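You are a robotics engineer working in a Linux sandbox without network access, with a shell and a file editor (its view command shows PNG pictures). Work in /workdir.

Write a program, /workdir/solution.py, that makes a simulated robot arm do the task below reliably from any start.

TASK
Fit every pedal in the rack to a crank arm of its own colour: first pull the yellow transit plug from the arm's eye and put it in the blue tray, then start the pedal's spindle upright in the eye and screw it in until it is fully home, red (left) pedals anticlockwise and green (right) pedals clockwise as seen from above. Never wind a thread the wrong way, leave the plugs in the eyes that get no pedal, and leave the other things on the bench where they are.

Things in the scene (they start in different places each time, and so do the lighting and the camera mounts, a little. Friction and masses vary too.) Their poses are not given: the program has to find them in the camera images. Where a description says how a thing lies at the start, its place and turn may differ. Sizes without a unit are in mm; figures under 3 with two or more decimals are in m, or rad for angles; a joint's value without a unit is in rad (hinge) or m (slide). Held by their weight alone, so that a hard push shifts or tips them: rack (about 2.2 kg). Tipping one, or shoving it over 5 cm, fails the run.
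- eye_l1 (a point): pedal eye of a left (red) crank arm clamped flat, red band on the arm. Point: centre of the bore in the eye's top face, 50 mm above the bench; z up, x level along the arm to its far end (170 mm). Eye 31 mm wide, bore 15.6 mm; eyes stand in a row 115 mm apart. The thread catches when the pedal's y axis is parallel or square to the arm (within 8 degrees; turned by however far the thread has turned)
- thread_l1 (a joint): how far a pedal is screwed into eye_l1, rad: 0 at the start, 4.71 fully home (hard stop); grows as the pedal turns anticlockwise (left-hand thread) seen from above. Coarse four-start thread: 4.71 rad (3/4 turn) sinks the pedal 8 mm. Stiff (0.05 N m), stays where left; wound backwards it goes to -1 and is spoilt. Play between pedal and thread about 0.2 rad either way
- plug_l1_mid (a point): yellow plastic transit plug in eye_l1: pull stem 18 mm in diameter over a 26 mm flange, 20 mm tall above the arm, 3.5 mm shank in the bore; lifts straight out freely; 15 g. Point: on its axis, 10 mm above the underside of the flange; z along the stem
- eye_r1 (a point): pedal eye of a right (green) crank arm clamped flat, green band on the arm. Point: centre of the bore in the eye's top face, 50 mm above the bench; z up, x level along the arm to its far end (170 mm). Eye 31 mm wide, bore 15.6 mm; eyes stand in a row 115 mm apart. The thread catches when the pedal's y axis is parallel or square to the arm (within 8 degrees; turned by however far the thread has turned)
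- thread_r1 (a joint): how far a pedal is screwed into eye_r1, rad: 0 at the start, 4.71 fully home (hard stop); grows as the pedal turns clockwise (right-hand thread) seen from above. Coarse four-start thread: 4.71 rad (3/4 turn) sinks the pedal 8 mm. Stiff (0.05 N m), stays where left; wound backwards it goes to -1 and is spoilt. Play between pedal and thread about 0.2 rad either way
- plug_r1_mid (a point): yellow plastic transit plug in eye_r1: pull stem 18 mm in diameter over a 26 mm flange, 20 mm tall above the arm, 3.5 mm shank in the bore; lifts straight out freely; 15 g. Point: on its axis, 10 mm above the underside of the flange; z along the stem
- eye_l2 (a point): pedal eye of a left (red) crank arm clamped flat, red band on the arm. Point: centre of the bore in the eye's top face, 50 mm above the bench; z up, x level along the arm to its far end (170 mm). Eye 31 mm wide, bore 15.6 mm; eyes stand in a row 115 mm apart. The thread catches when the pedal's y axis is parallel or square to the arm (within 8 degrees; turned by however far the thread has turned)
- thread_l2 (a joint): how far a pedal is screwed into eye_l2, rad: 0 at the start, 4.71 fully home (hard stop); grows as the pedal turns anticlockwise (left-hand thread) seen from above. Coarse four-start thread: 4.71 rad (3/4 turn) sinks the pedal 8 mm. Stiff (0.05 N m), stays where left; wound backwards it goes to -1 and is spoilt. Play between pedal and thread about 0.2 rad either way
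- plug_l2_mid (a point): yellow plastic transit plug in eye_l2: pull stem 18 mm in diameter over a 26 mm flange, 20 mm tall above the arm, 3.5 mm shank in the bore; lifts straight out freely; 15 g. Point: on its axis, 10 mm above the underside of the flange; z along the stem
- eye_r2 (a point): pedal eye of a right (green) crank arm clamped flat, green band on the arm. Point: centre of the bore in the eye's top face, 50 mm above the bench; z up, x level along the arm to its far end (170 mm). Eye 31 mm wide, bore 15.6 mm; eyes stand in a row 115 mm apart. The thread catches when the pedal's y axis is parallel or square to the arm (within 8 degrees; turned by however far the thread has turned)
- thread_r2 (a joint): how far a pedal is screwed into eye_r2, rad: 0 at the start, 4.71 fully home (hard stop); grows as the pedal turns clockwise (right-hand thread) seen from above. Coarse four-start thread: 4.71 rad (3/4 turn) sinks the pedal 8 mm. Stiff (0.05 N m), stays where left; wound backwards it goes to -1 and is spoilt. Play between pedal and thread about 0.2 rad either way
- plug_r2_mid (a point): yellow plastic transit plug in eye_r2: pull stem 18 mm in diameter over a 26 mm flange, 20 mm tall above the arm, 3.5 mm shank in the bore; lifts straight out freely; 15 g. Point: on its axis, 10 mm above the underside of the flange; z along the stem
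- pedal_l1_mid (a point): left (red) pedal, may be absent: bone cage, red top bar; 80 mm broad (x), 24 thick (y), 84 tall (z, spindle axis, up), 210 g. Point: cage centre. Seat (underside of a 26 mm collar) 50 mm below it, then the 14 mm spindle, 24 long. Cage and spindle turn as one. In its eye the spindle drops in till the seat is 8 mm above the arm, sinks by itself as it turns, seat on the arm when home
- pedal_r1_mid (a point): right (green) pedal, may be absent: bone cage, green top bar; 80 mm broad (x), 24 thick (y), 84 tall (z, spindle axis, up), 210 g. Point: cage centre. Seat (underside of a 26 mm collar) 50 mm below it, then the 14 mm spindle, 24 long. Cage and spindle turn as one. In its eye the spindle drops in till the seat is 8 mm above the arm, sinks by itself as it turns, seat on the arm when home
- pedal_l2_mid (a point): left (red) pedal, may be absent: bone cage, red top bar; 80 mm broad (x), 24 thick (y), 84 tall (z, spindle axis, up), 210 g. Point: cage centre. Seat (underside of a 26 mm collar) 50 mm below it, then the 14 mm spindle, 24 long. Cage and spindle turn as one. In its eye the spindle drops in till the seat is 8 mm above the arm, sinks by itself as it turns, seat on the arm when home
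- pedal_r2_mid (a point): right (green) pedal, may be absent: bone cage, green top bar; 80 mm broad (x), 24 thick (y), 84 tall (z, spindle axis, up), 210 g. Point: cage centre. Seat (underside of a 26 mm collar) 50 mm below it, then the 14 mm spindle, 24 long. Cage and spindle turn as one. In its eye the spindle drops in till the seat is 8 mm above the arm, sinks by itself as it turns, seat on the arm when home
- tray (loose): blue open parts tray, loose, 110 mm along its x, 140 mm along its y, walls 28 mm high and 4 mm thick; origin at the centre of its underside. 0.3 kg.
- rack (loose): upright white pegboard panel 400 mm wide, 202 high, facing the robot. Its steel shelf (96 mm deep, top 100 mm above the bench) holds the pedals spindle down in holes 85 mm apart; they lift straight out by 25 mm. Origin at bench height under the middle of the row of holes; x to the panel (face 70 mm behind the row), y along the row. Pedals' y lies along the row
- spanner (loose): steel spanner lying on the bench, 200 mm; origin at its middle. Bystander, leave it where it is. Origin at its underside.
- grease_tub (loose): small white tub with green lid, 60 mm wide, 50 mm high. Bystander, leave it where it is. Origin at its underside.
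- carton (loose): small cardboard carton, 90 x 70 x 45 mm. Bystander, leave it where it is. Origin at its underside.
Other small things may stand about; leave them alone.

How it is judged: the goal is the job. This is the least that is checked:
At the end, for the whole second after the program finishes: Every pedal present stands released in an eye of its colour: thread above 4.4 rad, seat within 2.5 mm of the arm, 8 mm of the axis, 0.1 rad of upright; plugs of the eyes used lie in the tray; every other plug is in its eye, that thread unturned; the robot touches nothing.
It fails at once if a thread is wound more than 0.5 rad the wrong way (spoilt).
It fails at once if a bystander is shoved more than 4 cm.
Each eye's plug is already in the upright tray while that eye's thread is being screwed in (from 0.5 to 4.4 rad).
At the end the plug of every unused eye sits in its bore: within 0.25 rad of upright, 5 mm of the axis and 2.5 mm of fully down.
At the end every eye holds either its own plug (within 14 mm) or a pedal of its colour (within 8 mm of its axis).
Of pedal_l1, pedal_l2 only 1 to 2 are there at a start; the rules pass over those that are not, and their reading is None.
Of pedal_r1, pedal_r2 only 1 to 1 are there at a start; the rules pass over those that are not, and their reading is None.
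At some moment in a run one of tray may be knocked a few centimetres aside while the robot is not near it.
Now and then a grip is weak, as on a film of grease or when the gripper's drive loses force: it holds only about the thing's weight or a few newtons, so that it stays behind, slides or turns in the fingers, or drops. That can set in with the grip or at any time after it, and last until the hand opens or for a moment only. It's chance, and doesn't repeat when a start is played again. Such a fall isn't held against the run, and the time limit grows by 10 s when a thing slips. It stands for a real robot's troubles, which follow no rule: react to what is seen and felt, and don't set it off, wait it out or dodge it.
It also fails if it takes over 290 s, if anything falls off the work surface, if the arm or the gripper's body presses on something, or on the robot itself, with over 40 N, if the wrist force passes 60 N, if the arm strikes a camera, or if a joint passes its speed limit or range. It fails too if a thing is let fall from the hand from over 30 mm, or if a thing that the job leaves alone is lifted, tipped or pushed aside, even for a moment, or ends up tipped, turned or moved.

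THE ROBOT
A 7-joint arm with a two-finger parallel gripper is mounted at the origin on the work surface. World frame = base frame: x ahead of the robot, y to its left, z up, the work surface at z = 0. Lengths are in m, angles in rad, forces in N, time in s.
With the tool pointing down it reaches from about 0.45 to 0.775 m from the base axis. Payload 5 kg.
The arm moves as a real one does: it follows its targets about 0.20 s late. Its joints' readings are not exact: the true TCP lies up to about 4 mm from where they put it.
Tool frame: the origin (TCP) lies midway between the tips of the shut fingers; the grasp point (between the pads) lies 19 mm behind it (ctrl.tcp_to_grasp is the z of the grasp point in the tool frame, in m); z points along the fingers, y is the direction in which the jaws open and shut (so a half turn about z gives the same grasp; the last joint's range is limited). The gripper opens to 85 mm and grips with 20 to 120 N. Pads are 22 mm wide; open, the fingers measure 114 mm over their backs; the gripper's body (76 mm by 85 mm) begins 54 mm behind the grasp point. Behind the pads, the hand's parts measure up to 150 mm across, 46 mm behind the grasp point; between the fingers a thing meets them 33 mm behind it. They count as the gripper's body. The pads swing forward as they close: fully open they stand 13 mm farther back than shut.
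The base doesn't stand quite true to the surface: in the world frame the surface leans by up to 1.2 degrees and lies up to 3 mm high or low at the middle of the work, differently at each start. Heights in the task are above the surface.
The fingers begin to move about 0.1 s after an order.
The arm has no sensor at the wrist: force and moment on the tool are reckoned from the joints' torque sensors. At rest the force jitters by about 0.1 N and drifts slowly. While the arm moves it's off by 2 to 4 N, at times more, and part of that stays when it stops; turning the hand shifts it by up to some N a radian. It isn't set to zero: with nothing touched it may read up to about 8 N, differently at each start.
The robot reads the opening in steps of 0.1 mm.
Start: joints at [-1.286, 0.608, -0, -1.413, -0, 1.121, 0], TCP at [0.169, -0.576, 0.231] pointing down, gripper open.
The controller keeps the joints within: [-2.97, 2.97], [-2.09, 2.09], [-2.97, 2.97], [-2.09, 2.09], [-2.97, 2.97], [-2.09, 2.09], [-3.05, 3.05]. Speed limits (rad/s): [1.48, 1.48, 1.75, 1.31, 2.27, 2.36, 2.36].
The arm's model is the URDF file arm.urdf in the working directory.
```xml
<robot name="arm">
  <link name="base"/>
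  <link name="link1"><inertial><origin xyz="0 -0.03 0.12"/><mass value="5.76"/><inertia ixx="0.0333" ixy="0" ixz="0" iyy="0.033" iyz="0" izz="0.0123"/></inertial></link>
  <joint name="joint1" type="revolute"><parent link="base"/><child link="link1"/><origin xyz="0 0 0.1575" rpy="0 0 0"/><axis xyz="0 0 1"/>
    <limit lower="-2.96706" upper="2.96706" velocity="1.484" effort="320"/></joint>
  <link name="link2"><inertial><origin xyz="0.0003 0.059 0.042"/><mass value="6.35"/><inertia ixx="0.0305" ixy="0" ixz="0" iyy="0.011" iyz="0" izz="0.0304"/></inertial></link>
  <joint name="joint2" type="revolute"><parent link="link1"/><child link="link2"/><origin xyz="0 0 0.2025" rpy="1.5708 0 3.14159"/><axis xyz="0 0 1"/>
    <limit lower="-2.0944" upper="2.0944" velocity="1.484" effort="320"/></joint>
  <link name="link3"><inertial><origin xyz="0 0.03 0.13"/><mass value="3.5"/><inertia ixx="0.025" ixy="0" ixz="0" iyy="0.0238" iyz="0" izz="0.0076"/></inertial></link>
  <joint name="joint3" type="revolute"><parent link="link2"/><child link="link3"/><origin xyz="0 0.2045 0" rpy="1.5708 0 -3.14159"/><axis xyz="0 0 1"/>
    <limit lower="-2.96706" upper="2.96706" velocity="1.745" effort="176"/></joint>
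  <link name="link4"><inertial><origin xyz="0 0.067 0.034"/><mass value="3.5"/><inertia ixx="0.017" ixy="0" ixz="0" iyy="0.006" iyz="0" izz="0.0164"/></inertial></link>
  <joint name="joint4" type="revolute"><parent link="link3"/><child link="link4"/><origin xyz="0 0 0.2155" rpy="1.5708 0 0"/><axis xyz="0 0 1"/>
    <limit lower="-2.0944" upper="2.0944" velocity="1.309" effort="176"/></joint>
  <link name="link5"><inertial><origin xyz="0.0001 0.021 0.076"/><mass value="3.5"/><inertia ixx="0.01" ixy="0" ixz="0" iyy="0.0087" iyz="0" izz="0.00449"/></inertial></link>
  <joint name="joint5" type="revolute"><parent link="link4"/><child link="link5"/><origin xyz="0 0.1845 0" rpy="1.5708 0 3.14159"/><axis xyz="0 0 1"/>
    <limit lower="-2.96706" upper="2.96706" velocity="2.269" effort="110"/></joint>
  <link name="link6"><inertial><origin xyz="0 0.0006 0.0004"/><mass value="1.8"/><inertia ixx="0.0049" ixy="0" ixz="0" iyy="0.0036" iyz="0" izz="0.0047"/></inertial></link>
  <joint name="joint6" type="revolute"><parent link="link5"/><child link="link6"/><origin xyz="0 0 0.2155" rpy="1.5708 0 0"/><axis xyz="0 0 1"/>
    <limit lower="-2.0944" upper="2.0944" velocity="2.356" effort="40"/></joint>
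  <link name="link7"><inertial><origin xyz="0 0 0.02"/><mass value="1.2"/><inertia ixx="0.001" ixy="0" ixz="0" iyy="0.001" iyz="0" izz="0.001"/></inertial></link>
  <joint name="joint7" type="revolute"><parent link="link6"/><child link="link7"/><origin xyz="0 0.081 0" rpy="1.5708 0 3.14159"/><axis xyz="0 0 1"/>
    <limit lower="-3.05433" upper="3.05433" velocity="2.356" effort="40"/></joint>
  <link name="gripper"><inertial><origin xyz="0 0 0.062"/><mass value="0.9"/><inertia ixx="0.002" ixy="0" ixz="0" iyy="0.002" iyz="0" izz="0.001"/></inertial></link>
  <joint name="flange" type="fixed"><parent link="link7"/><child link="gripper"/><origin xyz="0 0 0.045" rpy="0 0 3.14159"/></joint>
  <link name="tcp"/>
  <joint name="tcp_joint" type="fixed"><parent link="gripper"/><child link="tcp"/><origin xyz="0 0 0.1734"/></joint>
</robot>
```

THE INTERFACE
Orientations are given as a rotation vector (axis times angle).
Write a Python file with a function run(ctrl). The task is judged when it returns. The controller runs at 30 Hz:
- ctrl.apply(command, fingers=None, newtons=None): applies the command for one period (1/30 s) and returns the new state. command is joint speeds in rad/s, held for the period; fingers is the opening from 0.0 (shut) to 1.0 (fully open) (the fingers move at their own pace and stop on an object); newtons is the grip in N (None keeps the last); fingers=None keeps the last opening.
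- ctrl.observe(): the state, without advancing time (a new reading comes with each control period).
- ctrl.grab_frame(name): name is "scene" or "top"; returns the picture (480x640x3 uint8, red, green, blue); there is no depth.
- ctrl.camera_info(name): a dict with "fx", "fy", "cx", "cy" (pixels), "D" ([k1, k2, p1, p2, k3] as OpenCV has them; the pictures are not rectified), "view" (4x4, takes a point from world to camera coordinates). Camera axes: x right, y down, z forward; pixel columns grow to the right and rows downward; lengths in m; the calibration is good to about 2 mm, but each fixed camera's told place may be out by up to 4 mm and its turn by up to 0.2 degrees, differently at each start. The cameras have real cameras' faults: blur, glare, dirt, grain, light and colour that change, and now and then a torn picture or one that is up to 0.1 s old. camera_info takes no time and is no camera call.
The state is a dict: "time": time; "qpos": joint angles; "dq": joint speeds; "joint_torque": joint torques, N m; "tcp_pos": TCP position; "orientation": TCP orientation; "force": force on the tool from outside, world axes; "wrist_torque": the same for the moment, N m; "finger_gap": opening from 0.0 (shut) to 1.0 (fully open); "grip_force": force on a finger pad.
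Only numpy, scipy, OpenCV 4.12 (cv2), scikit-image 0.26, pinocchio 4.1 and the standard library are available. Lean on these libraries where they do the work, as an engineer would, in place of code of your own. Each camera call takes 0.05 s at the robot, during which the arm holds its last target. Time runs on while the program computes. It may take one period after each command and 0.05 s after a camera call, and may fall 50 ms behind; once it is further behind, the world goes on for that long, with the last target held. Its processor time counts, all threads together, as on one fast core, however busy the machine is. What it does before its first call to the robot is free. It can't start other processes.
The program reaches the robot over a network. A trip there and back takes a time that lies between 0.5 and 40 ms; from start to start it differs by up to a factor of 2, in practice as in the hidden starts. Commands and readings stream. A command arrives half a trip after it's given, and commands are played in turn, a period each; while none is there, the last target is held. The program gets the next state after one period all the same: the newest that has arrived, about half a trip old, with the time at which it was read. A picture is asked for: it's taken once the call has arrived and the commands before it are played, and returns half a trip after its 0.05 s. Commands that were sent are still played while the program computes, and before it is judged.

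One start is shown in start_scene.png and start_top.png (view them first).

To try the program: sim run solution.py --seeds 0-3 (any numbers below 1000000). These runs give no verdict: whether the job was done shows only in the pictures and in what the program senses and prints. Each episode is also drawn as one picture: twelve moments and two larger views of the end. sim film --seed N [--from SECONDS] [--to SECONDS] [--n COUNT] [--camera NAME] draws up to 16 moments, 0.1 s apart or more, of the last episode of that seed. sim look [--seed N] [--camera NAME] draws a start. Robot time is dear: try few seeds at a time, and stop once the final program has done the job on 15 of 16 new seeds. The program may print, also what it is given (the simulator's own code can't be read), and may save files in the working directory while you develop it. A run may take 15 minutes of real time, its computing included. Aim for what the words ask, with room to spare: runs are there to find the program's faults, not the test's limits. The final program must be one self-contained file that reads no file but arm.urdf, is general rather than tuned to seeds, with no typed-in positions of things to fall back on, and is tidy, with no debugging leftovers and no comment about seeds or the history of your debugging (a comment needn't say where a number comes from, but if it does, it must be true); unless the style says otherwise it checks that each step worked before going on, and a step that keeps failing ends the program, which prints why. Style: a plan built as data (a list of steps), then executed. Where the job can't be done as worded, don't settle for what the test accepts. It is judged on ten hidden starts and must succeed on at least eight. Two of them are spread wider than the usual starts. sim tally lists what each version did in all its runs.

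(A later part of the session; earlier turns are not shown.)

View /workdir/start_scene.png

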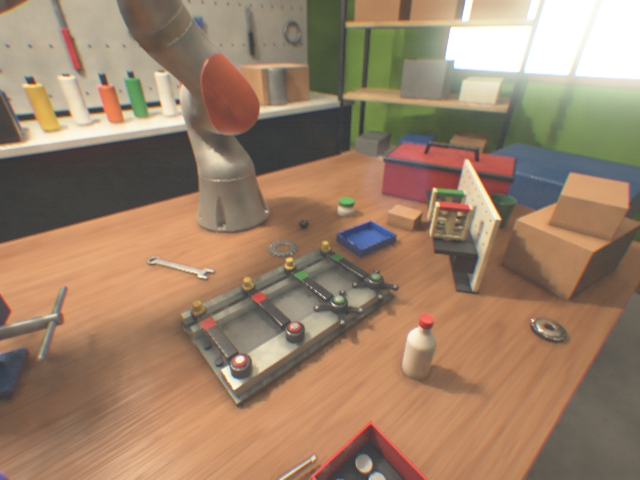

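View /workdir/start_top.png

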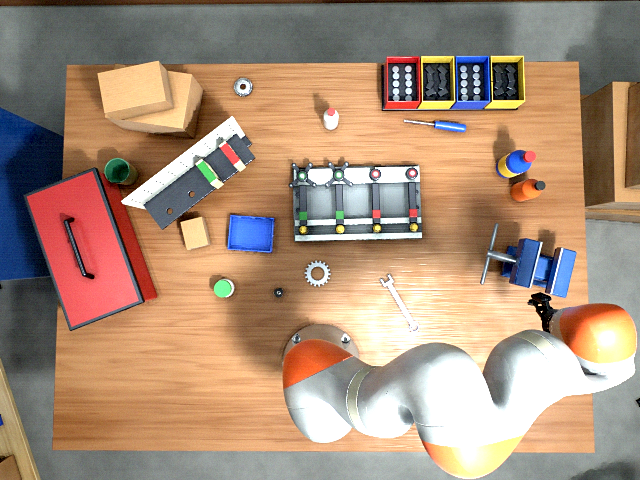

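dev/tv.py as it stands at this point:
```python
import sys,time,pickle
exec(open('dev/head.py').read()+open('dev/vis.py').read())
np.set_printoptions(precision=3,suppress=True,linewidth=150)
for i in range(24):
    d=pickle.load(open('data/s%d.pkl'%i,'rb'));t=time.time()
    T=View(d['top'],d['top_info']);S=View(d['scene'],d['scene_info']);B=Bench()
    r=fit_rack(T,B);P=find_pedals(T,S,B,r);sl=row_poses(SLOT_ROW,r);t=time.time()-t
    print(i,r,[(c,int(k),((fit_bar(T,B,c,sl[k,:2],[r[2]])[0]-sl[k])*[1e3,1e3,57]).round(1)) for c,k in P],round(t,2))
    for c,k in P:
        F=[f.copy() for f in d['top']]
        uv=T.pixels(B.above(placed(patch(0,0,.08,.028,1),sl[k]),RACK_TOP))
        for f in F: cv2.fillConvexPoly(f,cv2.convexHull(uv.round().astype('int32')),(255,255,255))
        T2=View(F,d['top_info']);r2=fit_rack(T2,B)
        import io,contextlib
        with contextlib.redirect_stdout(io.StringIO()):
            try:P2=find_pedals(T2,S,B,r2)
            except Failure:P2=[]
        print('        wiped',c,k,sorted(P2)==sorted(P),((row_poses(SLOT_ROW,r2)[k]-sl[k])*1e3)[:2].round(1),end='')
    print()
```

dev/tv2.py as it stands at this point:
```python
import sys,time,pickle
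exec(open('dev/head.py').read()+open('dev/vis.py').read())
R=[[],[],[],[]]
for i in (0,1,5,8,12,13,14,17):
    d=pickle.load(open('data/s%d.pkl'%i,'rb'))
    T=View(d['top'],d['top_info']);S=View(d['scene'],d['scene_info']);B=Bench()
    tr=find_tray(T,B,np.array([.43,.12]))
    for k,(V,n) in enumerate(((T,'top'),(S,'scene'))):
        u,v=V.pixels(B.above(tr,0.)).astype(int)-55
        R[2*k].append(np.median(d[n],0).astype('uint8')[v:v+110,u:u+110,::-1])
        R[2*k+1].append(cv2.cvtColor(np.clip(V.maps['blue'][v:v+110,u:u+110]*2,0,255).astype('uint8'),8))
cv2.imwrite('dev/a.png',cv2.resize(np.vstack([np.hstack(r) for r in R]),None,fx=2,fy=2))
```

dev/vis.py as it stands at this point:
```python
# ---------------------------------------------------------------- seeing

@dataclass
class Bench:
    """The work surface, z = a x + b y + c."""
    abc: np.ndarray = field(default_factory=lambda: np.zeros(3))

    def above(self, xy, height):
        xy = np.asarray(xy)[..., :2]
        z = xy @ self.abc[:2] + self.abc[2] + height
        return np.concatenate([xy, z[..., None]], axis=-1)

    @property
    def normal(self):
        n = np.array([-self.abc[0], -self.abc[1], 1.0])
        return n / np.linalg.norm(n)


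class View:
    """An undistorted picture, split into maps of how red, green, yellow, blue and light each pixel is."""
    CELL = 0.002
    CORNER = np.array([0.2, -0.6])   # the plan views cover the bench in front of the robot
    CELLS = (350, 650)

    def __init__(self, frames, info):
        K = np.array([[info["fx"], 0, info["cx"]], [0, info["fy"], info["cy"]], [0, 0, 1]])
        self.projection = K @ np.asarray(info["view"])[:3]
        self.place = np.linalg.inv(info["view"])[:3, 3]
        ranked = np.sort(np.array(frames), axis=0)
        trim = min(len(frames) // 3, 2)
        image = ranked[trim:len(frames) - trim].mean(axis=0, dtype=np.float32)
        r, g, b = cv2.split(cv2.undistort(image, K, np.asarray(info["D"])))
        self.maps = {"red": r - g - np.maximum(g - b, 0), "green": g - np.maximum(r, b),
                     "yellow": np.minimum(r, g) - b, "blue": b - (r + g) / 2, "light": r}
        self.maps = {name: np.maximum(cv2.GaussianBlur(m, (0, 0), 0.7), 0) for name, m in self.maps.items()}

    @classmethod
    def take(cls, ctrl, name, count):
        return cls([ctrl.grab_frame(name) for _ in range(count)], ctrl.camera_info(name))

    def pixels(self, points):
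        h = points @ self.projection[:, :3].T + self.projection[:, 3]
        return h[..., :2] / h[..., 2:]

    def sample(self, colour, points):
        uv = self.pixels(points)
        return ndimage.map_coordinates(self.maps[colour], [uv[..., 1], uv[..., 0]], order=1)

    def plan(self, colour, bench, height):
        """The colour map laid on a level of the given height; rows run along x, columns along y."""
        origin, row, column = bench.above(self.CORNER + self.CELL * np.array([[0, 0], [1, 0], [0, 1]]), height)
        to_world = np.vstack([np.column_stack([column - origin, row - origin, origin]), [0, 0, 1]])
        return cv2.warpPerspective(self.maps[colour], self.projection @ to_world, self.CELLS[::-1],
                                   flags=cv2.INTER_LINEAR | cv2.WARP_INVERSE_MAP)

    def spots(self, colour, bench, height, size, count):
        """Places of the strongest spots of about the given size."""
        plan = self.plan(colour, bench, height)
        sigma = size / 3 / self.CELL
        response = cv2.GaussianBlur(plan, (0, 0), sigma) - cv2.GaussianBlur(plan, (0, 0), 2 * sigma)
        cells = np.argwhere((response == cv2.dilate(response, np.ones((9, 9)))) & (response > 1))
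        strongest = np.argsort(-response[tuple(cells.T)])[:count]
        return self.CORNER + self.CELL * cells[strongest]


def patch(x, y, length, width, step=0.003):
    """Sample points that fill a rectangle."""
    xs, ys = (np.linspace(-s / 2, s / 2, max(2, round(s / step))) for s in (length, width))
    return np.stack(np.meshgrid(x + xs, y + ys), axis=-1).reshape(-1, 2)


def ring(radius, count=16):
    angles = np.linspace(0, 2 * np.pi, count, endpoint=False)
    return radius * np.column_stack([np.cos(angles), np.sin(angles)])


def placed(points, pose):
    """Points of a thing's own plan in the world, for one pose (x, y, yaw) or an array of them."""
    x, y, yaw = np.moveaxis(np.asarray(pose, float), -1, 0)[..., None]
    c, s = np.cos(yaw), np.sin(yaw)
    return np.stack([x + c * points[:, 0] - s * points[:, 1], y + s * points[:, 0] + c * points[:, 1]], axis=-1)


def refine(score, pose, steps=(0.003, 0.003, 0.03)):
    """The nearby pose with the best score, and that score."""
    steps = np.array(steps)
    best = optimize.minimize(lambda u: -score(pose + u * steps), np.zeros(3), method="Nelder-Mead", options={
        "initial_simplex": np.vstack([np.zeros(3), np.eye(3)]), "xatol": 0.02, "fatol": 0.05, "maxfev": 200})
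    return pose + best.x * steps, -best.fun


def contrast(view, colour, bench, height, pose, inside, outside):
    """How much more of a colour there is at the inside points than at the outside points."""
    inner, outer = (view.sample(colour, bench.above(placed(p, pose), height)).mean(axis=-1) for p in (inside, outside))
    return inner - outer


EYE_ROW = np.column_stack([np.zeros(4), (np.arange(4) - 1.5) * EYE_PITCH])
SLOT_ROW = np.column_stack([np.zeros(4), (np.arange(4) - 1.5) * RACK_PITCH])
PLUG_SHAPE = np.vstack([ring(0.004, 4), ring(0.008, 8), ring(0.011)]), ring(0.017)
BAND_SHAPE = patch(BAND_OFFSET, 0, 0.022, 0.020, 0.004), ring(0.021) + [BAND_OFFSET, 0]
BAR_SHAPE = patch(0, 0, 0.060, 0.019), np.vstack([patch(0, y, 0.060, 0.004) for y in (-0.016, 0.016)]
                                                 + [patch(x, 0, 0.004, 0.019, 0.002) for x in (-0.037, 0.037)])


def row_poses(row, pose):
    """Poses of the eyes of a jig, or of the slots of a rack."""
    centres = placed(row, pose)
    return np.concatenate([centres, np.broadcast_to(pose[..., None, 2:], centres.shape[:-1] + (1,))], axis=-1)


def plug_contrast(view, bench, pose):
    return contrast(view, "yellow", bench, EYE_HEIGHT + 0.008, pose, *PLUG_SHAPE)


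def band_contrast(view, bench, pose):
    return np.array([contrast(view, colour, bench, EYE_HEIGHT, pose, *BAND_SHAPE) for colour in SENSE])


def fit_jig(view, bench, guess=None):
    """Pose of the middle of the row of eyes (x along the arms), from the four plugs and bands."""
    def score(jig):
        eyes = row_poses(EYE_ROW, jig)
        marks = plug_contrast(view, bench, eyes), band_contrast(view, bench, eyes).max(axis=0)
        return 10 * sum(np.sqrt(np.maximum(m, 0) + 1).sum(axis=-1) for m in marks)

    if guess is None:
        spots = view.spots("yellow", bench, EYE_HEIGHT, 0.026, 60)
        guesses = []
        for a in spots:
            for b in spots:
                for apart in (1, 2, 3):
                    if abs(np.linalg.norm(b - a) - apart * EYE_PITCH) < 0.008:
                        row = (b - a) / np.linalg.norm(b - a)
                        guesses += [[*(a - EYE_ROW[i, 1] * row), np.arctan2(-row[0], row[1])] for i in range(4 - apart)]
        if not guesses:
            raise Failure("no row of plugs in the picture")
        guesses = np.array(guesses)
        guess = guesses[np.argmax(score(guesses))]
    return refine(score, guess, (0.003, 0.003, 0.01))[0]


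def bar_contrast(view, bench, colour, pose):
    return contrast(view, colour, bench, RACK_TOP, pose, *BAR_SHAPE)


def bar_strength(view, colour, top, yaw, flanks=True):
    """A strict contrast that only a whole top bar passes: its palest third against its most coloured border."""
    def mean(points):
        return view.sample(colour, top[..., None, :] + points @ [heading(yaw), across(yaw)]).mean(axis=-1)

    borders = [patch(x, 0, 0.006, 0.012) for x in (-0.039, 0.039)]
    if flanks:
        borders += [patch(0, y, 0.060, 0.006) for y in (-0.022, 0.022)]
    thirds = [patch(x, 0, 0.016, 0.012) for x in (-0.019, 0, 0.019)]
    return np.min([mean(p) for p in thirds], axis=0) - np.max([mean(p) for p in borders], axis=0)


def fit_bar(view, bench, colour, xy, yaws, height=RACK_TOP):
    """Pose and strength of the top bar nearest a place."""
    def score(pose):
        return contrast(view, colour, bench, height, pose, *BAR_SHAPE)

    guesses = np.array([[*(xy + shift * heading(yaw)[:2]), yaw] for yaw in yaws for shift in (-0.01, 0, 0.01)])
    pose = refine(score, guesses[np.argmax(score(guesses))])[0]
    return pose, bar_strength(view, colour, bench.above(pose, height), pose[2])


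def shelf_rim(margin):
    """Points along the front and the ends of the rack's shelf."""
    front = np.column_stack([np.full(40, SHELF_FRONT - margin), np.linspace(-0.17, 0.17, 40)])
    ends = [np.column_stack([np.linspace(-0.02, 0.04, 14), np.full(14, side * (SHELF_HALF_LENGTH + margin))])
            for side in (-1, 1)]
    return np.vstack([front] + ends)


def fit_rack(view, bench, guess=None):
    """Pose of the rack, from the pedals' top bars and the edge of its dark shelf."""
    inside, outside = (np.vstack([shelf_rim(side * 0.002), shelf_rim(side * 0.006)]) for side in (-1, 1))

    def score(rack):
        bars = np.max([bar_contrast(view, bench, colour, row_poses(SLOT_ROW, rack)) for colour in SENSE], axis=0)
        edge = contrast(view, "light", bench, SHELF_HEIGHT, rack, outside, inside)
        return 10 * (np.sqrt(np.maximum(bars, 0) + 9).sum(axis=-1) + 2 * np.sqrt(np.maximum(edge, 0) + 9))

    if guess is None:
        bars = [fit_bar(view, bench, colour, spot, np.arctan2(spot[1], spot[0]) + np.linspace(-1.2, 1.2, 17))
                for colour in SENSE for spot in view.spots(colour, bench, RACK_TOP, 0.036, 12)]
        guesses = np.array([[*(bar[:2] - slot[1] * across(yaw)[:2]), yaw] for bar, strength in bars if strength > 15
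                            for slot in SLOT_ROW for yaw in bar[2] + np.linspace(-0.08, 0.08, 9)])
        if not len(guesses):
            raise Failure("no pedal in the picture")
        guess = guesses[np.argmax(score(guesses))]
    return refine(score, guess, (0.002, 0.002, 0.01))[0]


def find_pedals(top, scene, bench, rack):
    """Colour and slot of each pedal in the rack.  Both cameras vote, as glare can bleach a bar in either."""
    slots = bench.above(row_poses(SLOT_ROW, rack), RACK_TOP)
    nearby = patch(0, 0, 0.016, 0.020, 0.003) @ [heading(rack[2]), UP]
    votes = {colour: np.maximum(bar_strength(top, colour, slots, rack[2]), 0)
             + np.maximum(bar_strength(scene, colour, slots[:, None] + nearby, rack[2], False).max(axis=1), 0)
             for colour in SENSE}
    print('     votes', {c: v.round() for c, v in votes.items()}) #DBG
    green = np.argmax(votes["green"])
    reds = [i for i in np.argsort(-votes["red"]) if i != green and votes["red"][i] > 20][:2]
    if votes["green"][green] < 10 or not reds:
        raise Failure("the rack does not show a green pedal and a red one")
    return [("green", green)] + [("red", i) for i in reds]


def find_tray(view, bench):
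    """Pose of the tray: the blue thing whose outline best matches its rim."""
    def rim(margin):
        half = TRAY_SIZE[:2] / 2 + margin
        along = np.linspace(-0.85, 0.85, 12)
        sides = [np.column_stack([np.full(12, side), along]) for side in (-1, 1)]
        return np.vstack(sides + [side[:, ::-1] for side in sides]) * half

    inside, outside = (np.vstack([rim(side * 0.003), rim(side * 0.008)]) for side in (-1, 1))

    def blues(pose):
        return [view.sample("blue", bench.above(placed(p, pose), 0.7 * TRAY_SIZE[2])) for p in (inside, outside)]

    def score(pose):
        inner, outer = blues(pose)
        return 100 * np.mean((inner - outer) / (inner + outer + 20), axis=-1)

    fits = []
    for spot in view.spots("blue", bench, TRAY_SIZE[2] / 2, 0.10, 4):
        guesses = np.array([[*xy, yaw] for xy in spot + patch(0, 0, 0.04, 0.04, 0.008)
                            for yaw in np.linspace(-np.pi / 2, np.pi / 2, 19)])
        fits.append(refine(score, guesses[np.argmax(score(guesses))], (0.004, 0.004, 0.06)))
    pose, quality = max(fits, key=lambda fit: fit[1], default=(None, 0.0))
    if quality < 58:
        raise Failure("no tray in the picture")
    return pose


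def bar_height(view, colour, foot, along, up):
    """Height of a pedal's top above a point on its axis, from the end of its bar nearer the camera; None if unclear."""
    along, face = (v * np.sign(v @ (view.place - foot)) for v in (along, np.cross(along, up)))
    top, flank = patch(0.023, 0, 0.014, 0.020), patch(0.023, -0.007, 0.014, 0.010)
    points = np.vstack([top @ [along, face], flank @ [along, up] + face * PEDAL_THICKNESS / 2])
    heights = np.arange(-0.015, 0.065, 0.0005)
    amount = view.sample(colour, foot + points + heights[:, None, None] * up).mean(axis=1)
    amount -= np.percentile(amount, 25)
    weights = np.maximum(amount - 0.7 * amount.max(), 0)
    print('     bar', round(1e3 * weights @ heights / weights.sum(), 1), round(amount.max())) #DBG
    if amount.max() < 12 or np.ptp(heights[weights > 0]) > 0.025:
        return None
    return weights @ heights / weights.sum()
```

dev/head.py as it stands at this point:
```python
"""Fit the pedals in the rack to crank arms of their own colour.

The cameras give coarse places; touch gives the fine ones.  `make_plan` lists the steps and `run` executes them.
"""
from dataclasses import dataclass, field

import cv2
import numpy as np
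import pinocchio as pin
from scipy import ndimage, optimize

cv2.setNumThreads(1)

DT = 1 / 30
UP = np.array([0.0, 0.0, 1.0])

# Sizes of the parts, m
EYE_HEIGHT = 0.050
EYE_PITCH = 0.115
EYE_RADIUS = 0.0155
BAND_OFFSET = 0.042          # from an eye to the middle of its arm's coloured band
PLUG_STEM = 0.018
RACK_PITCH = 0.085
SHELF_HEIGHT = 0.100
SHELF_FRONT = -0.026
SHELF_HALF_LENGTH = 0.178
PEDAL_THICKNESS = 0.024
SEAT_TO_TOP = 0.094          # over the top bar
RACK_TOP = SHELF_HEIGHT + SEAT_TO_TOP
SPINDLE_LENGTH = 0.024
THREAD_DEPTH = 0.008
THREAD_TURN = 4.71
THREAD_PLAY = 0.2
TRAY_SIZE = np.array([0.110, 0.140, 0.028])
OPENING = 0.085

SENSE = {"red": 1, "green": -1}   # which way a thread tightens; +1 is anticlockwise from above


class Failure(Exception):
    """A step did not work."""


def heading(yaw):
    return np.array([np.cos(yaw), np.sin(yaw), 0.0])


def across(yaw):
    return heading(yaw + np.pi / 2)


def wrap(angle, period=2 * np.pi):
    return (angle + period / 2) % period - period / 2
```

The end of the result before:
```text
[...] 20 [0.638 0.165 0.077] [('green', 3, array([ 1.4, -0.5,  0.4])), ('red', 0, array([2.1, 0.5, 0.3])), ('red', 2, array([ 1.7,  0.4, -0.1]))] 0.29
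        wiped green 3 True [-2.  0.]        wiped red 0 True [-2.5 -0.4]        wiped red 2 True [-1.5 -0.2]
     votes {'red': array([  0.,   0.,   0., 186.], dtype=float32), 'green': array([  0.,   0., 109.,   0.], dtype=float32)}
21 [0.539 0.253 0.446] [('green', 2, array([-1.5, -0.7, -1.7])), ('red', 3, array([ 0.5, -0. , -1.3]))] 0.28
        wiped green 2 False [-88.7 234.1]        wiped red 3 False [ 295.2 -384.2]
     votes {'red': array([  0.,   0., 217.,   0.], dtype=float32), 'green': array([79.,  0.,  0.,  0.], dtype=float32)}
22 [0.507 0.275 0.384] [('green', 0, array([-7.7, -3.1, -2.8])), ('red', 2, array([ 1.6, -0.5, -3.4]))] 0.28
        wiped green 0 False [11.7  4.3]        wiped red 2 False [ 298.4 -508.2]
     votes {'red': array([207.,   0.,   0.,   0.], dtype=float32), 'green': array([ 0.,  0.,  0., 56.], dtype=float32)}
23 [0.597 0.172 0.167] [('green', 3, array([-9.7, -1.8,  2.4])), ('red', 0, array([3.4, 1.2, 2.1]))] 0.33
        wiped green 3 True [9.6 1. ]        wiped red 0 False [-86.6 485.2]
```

```bash
cd /workdir; cat > dev/tv4.py <<'E'
import sys,time,pickle
exec(open('dev/head.py').read()+open('dev/vis.py').read())
I=[]
for i in (13,22,23,21,0,16):
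    d=pickle.load(open('data/s%d.pkl'%i,'rb'))
    T=View(d['top'],d['top_info']);B=Bench()
    r=fit_rack(T,B);u,v=T.pixels(B.above(r,.1)).astype(int)-[75,60]
    im=cv2.resize(np.median(d['top'],0).astype('uint8')[v:v+120,u:u+150,::-1],None,fx=4,fy=4,interpolation=2)
    for p in T.pixels(B.above(placed(shelf_rim(0),r),.1)): cv2.circle(im,((p-[u,v]+.5)*4).astype(int),1,(0,255,255))
    for p in T.pixels(B.above(placed(SLOT_ROW,r),.1)): cv2.circle(im,((p-[u,v]+.5)*4).astype(int),2,(0,255,255))
    I.append(im)
cv2.imwrite('dev/a.png',np.vstack([np.hstack(I[:3]),np.hstack(I[3:])]))
E
python3 dev/tv4.py
```

View /workdir/dev/a.png

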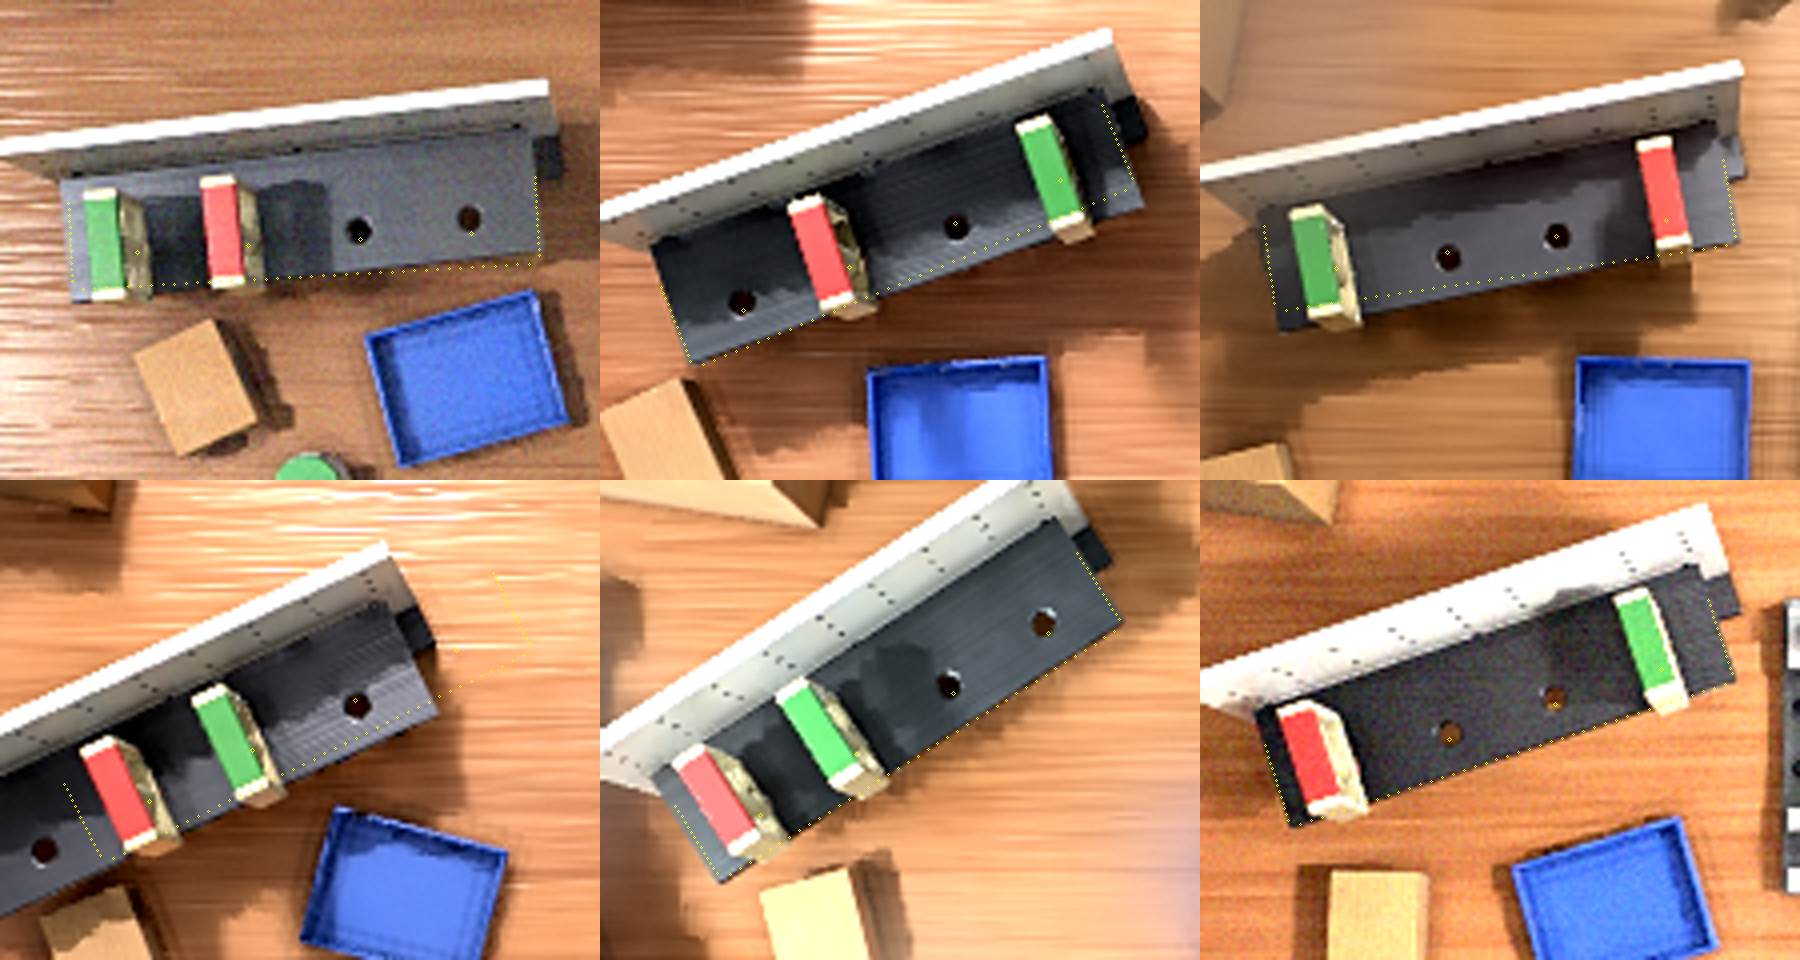

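```bash
cd /workdir; python3 - <<'E'
s=open('dev/vis.py').read()
s=s.replace('''"light": r}''','''"light": r,
                     "warm": 20 + 150 * (r - b) / (r + b + 30) + 0.2 * r}''').replace("how red, green, yellow, blue and light each pixel is","how red, green, yellow, blue, light and warm each pixel is")
s=s.replace('contrast(view, "light", bench, SHELF_HEIGHT','contrast(view, "warm", bench, SHELF_HEIGHT').replace("shelf_rim(side * 0.002), shelf_rim(side * 0.006)","shelf_rim(side * 0.003), shelf_rim(side * 0.008)")
s=s.replace('''    votes = {colour''','''    poses = row_poses(SLOT_ROW, rack)
    filled = np.max([contrast(top, "light", bench, RACK_TOP, poses, patch(-0.005, 0, 0.05, 0.016), patch(0, y, 0.04, 0.008))
                     for y in (-0.025, 0.045)], axis=0) > 35
    votes = {colour''').replace("+ np.maximum(bar_strength(scene","+ filled * np.maximum(bar_strength(scene")
s=s.replace('''    slots = bench.above(row_poses(SLOT_ROW, rack), RACK_TOP)
''','''    poses = row_poses(SLOT_ROW, rack)
    slots = bench.above(poses, RACK_TOP)
''').replace('''    poses = row_poses(SLOT_ROW, rack)
    filled''','''    filled''').replace("{c: v.round() for c, v in votes.items()}","filled*1,*[v.round() for c, v in votes.items()]")
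open('dev/vis.py','w').write(s)
E
sed -i 's/SHELF_FRONT = -0.026/SHELF_FRONT = -0.030/; s/SHELF_HALF_LENGTH = 0.178/SHELF_HALF_LENGTH = 0.180/' dev/head.py; python3 dev/tv.py | sed 's/array//g'
```

```text
     votes [0 0 1 1] [  0.   0.   0. 152.] [  0.   0. 132.   0.]
0 [0.556 0.328 0.57 ] [('green', 2, ([0.5, 0.1, 0. ])), ('red', 3, ([ 0.5, -0.1,  0.4]))] 0.37
        wiped green 2 True [-0.1  0. ]        wiped red 3 True [-0.5  0. ]
     votes [0 1 0 1] [  0.   0.   0. 218.] [  0. 126.   0.   0.]
1 [0.619 0.24  0.721] [('green', 1, ([1.2, 1.3, 0.3])), ('red', 3, ([ 1. ,  0.4, -0.1]))] 0.34
        wiped green 1 True [-0.3 -0.3]        wiped red 3 True [-1.5 -0.8]
     votes [1 1 0 1] [240.   0.   0. 167.] [  0. 155.   0.   0.]
2 [0.587 0.22  0.479] [('green', 1, ([ 0.1,  0.3, -0.3])), ('red', 0, ([ 0.5, -0.5,  0.3])), ('red', 3, ([-0. ,  0.3,  0.6]))] 0.33
        wiped green 1 True [ 0. -0.]        wiped red 0 True [-0.6  0.1]        wiped red 3 True [-0.1 -0.1]
     votes [1 0 1 1] [188.   0.   0. 123.] [  0.   0. 119.   0.]
3 [0.59  0.231 0.419] [('green', 2, ([-0.2,  0.1,  0.9])), ('red', 0, ([ 0.1,  0.2, -1. ])), ('red', 3, ([-0.1, -0.6, -0.5]))] 0.32
        wiped green 2 True [ 0.3 -0. ]        wiped red 0 True [-0.1 -0.2]        wiped red 3 True [0.6 0.4]
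     votes [1 1 0 0] [  0. 254.   0.   0.] [153.   0.   0.   0.]
4 [0.464 0.246 0.683] [('green', 0, ([ 0.7,  0.7, -0.6])), ('red', 1, ([ 1.4,  1.2, -0.3]))] 0.31
        wiped green 0 True [-0.9 -0.6]        wiped red 1 True [-0.5 -0.3]
     votes [1 1 0 1] [  0. 176.   0. 146.] [115.   0.   0.   0.]
5 [0.57  0.221 0.375] [('green', 0, ([ 0.1,  0. , -0. ])), ('red', 1, ([ 0.6, -0.1, -0.4])), ('red', 3, ([ 0.9, -0.3, -0. ]))] 0.31
        wiped green 0 True [-0.4 -0.1]        wiped red 1 True [-0.3  0. ]        wiped red 3 True [-0.5  0.1]
     votes [1 1 0 0] [  0. 283.   0.   0.] [147.   0.   0.   0.]
6 [0.55  0.169 0.601] [('green', 0, ([ 0.9,  0.2, -0. ])), ('red', 1, ([ 1. ,  0.6, -0.2]))] 0.32
        wiped green 0 True [-0.5 -0.2]        wiped red 1 True [-0.3 -0.2]
     votes [0 1 1 1] [  0.   0. 196. 182.] [  0. 127.   0.   0.]
7 [0.567 0.243 0.695] [('green', 1, ([ 0.9, -0.6, -0.1])), ('red', 2, ([0.1, 0.4, 0.3])), ('red', 3, ([ 0.3,  0.2, -0.4]))] 0.29
        wiped green 1 True [-0.3  0.1]        wiped red 2 True [ 0.1 -0.2]        wiped red 3 True [-0.4 -0.2]
     votes [1 0 0 0] [242.   0.   0.   0.] [ 0.  0. 69.  0.]
8 [0.503 0.33  0.608] [('green', 2, ([ 1.2,  0.3, -0.4])), ('red', 0, ([0.9, 0.9, 0.1]))] 0.31
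        wiped green 2 True [-0.5 -0.1]        wiped red 0 True [-1.2 -1. ]
     votes [1 0 1 1] [130.   0.  94.   0.] [ 0.  0.  0. 49.]
9 [0.561 0.172 0.624] [('green', 3, ([ 1.1, -0.2, -2.9])), ('red', 0, ([ 1.7,  0.9, -0.1])), ('red', 2, ([ 0.7,  2.3, -4.8]))] 0.31
        wiped green 3 True [-0.6 -0.1]        wiped red 0 True [-1.2 -0.5]        wiped red 2 True [-0.1 -0.7]
     votes [1 1 0 0] [221.   0.   0.   0.] [  0. 151.   0.   0.]
10 [0.581 0.229 0.386] [('green', 1, ([1. , 0.1, 0.2])), ('red', 0, ([1.3, 0.2, 0.6]))] 0.3
        wiped green 1 True [-0.1  0.1]        wiped red 0 True [-0.4 -0.1]
     votes [0 0 0 1] [  0.   0.   0. 123.] [ 0.  0. 41.  0.]
11 [0.52  0.235 0.552] [('green', 2, ([ 0.7,  0.5, -0.3])), ('red', 3, ([0.2, 0.1, 0.6]))] 0.26
        wiped green 2 True [-0.2 -0.3]        wiped red 3 True [-0.2 -0.1]
     votes [0 1 1 1] [  0. 227. 204.   0.] [  0.   0.   0. 142.]
12 [0.561 0.202 0.483] [('green', 3, ([ 1. , -0.7,  0.1])), ('red', 1, ([ 0.2,  1.3, -0.2])), ('red', 2, ([-0.2,  0.2, -0.2]))] 0.31
        wiped green 3 True [-0.3  0.4]        wiped red 1 True [-0.  -0.3]        wiped red 2 True [ 0.  -0.1]
     votes [0 1 1 0] [  0.   0. 182.   0.] [ 0.  0.  0. 66.]
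13 [0.518 0.244 0.086] [('green', 3, ([-0. , -0.4,  1. ])), ('red', 2, ([1.2, 0. , 0.6]))] 0.34
        wiped green 3 True [-1.1  0.1]        wiped red 2 True [-0.6  0.1]
     votes [0 0 1 0] [  0.   0. 245.   0.] [ 0.  0.  0. 93.]
14 [0.477 0.203 0.283] [('green', 3, ([ 0.2, -0.6,  0.5])), ('red', 2, ([0.4, 0.9, 0.4]))] 0.33
        wiped green 3 True [-0.8 -0. ]        wiped red 2 True [-3.8 -1.3]
     votes [1 1 1 1] [208.   0. 205.   0.] [  0. 127.   0.   0.]
15 [0.48  0.285 0.474] [('green', 1, ([ 0.5, -0.7, -0.1])), ('red', 0, ([ 0. ,  0.4, -0.2])), ('red', 2, ([ 0.6, -0.5,  0.5]))] 0.31
        wiped green 1 True [-0.1  0.2]        wiped red 0 True [ 0.  -0.2]        wiped red 2 True [-0.3  0.2]
     votes [1 0 0 1] [  0.   0.   0. 222.] [131.   0.   0.   0.]
16 [0.543 0.254 0.302] [('green', 0, ([0.6, 1.3, 0.1])), ('red', 3, ([ 0.8, -0.2,  0.2]))] 0.32
        wiped green 0 True [-1.  -0.8]        wiped red 3 True [-0.7  0.1]
     votes [1 1 1 0] [200.   0. 194.   0.] [  0. 145.   0.   0.]
17 [0.604 0.289 0.069] [('green', 1, ([ 0.9, -0.3, -0.6])), ('red', 0, ([ 0.4, -0.5, -0.3])), ('red', 2, ([ 0.4, -0.3, -0.9]))] 0.28
        wiped green 1 True [-0.1  0.1]        wiped red 0 True [-0.9  0.1]        wiped red 2 True [-0.3  0.2]
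     votes [1 1 1 0] [  0. 169. 162.   0.] [118.   0.   0.   0.]
18 [0.573 0.23  0.693] [('green', 0, ([ 0.4, -0.2, -0.1])), ('red', 1, ([-0.1,  0.4, -0.5])), ('red', 2, ([-0.5,  0.5, -1.1]))] 0.28
        wiped green 0 True [-0.2  0.1]        wiped red 1 True [ 0.  -0.1]        wiped red 2 True [ 0.1 -0.3]
     votes [1 0 0 0] [289.   0.   0.   0.] [ 0.  0.  0. 75.]
19 [0.521 0.33  0.445] [('green', 3, ([ 0.4, -0.8,  0.2])), ('red', 0, ([0.1, 0.2, 0. ]))] 0.33
        wiped green 3 True [-0.4  0.4]        wiped red 0 True [-0.4 -0.3]
     votes [1 0 1 0] [224.   0. 213.   0.] [ 0.  0.  0. 86.]
20 [0.639 0.165 0.08 ] [('green', 3, ([ 0.2, -0.4,  0.2])), ('red', 0, ([0.3, 0.5, 0.1])), ('red', 2, ([ 0.3,  0.5, -0.2]))] 0.3
        wiped green 3 True [-0.2  0.2]        wiped red 0 True [-0.6 -0.2]        wiped red 2 True [-0.3 -0.2]
     votes [0 1 1 0] [  0.   0. 181.   0.] [  0. 105.   0.   0.]
21 [0.5   0.329 0.415] [('green', 1, ([2., 1., 0.])), ('red', 2, ([1.7, 0.7, 0.4]))] 0.29
        wiped green 1 True [-0.5 -0.3]        wiped red 2 True [-0.8 -0.3]
     votes [1 0 1 0] [  0.   0. 223.   0.] [150.   0.   0.   0.]
22 [0.505 0.274 0.327] [('green', 0, ([1. , 0.9, 0.4])), ('red', 2, ([ 1.2,  0.1, -0.1]))] 0.29
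        wiped green 0 True [-1.2 -0.8]        wiped red 2 True [-0.4  0. ]
     votes [1 0 0 0] [235.   0.   0.   0.] [ 0.  0.  0. 71.]
23 [0.594 0.171 0.22 ] [('green', 3, ([ 0.3,  0.1, -0.6])), ('red', 0, ([ 0.2,  0.6, -1. ]))] 0.32
        wiped green 3 True [-0.1 -0.1]        wiped red 0 True [-0.3 -0.4]
```

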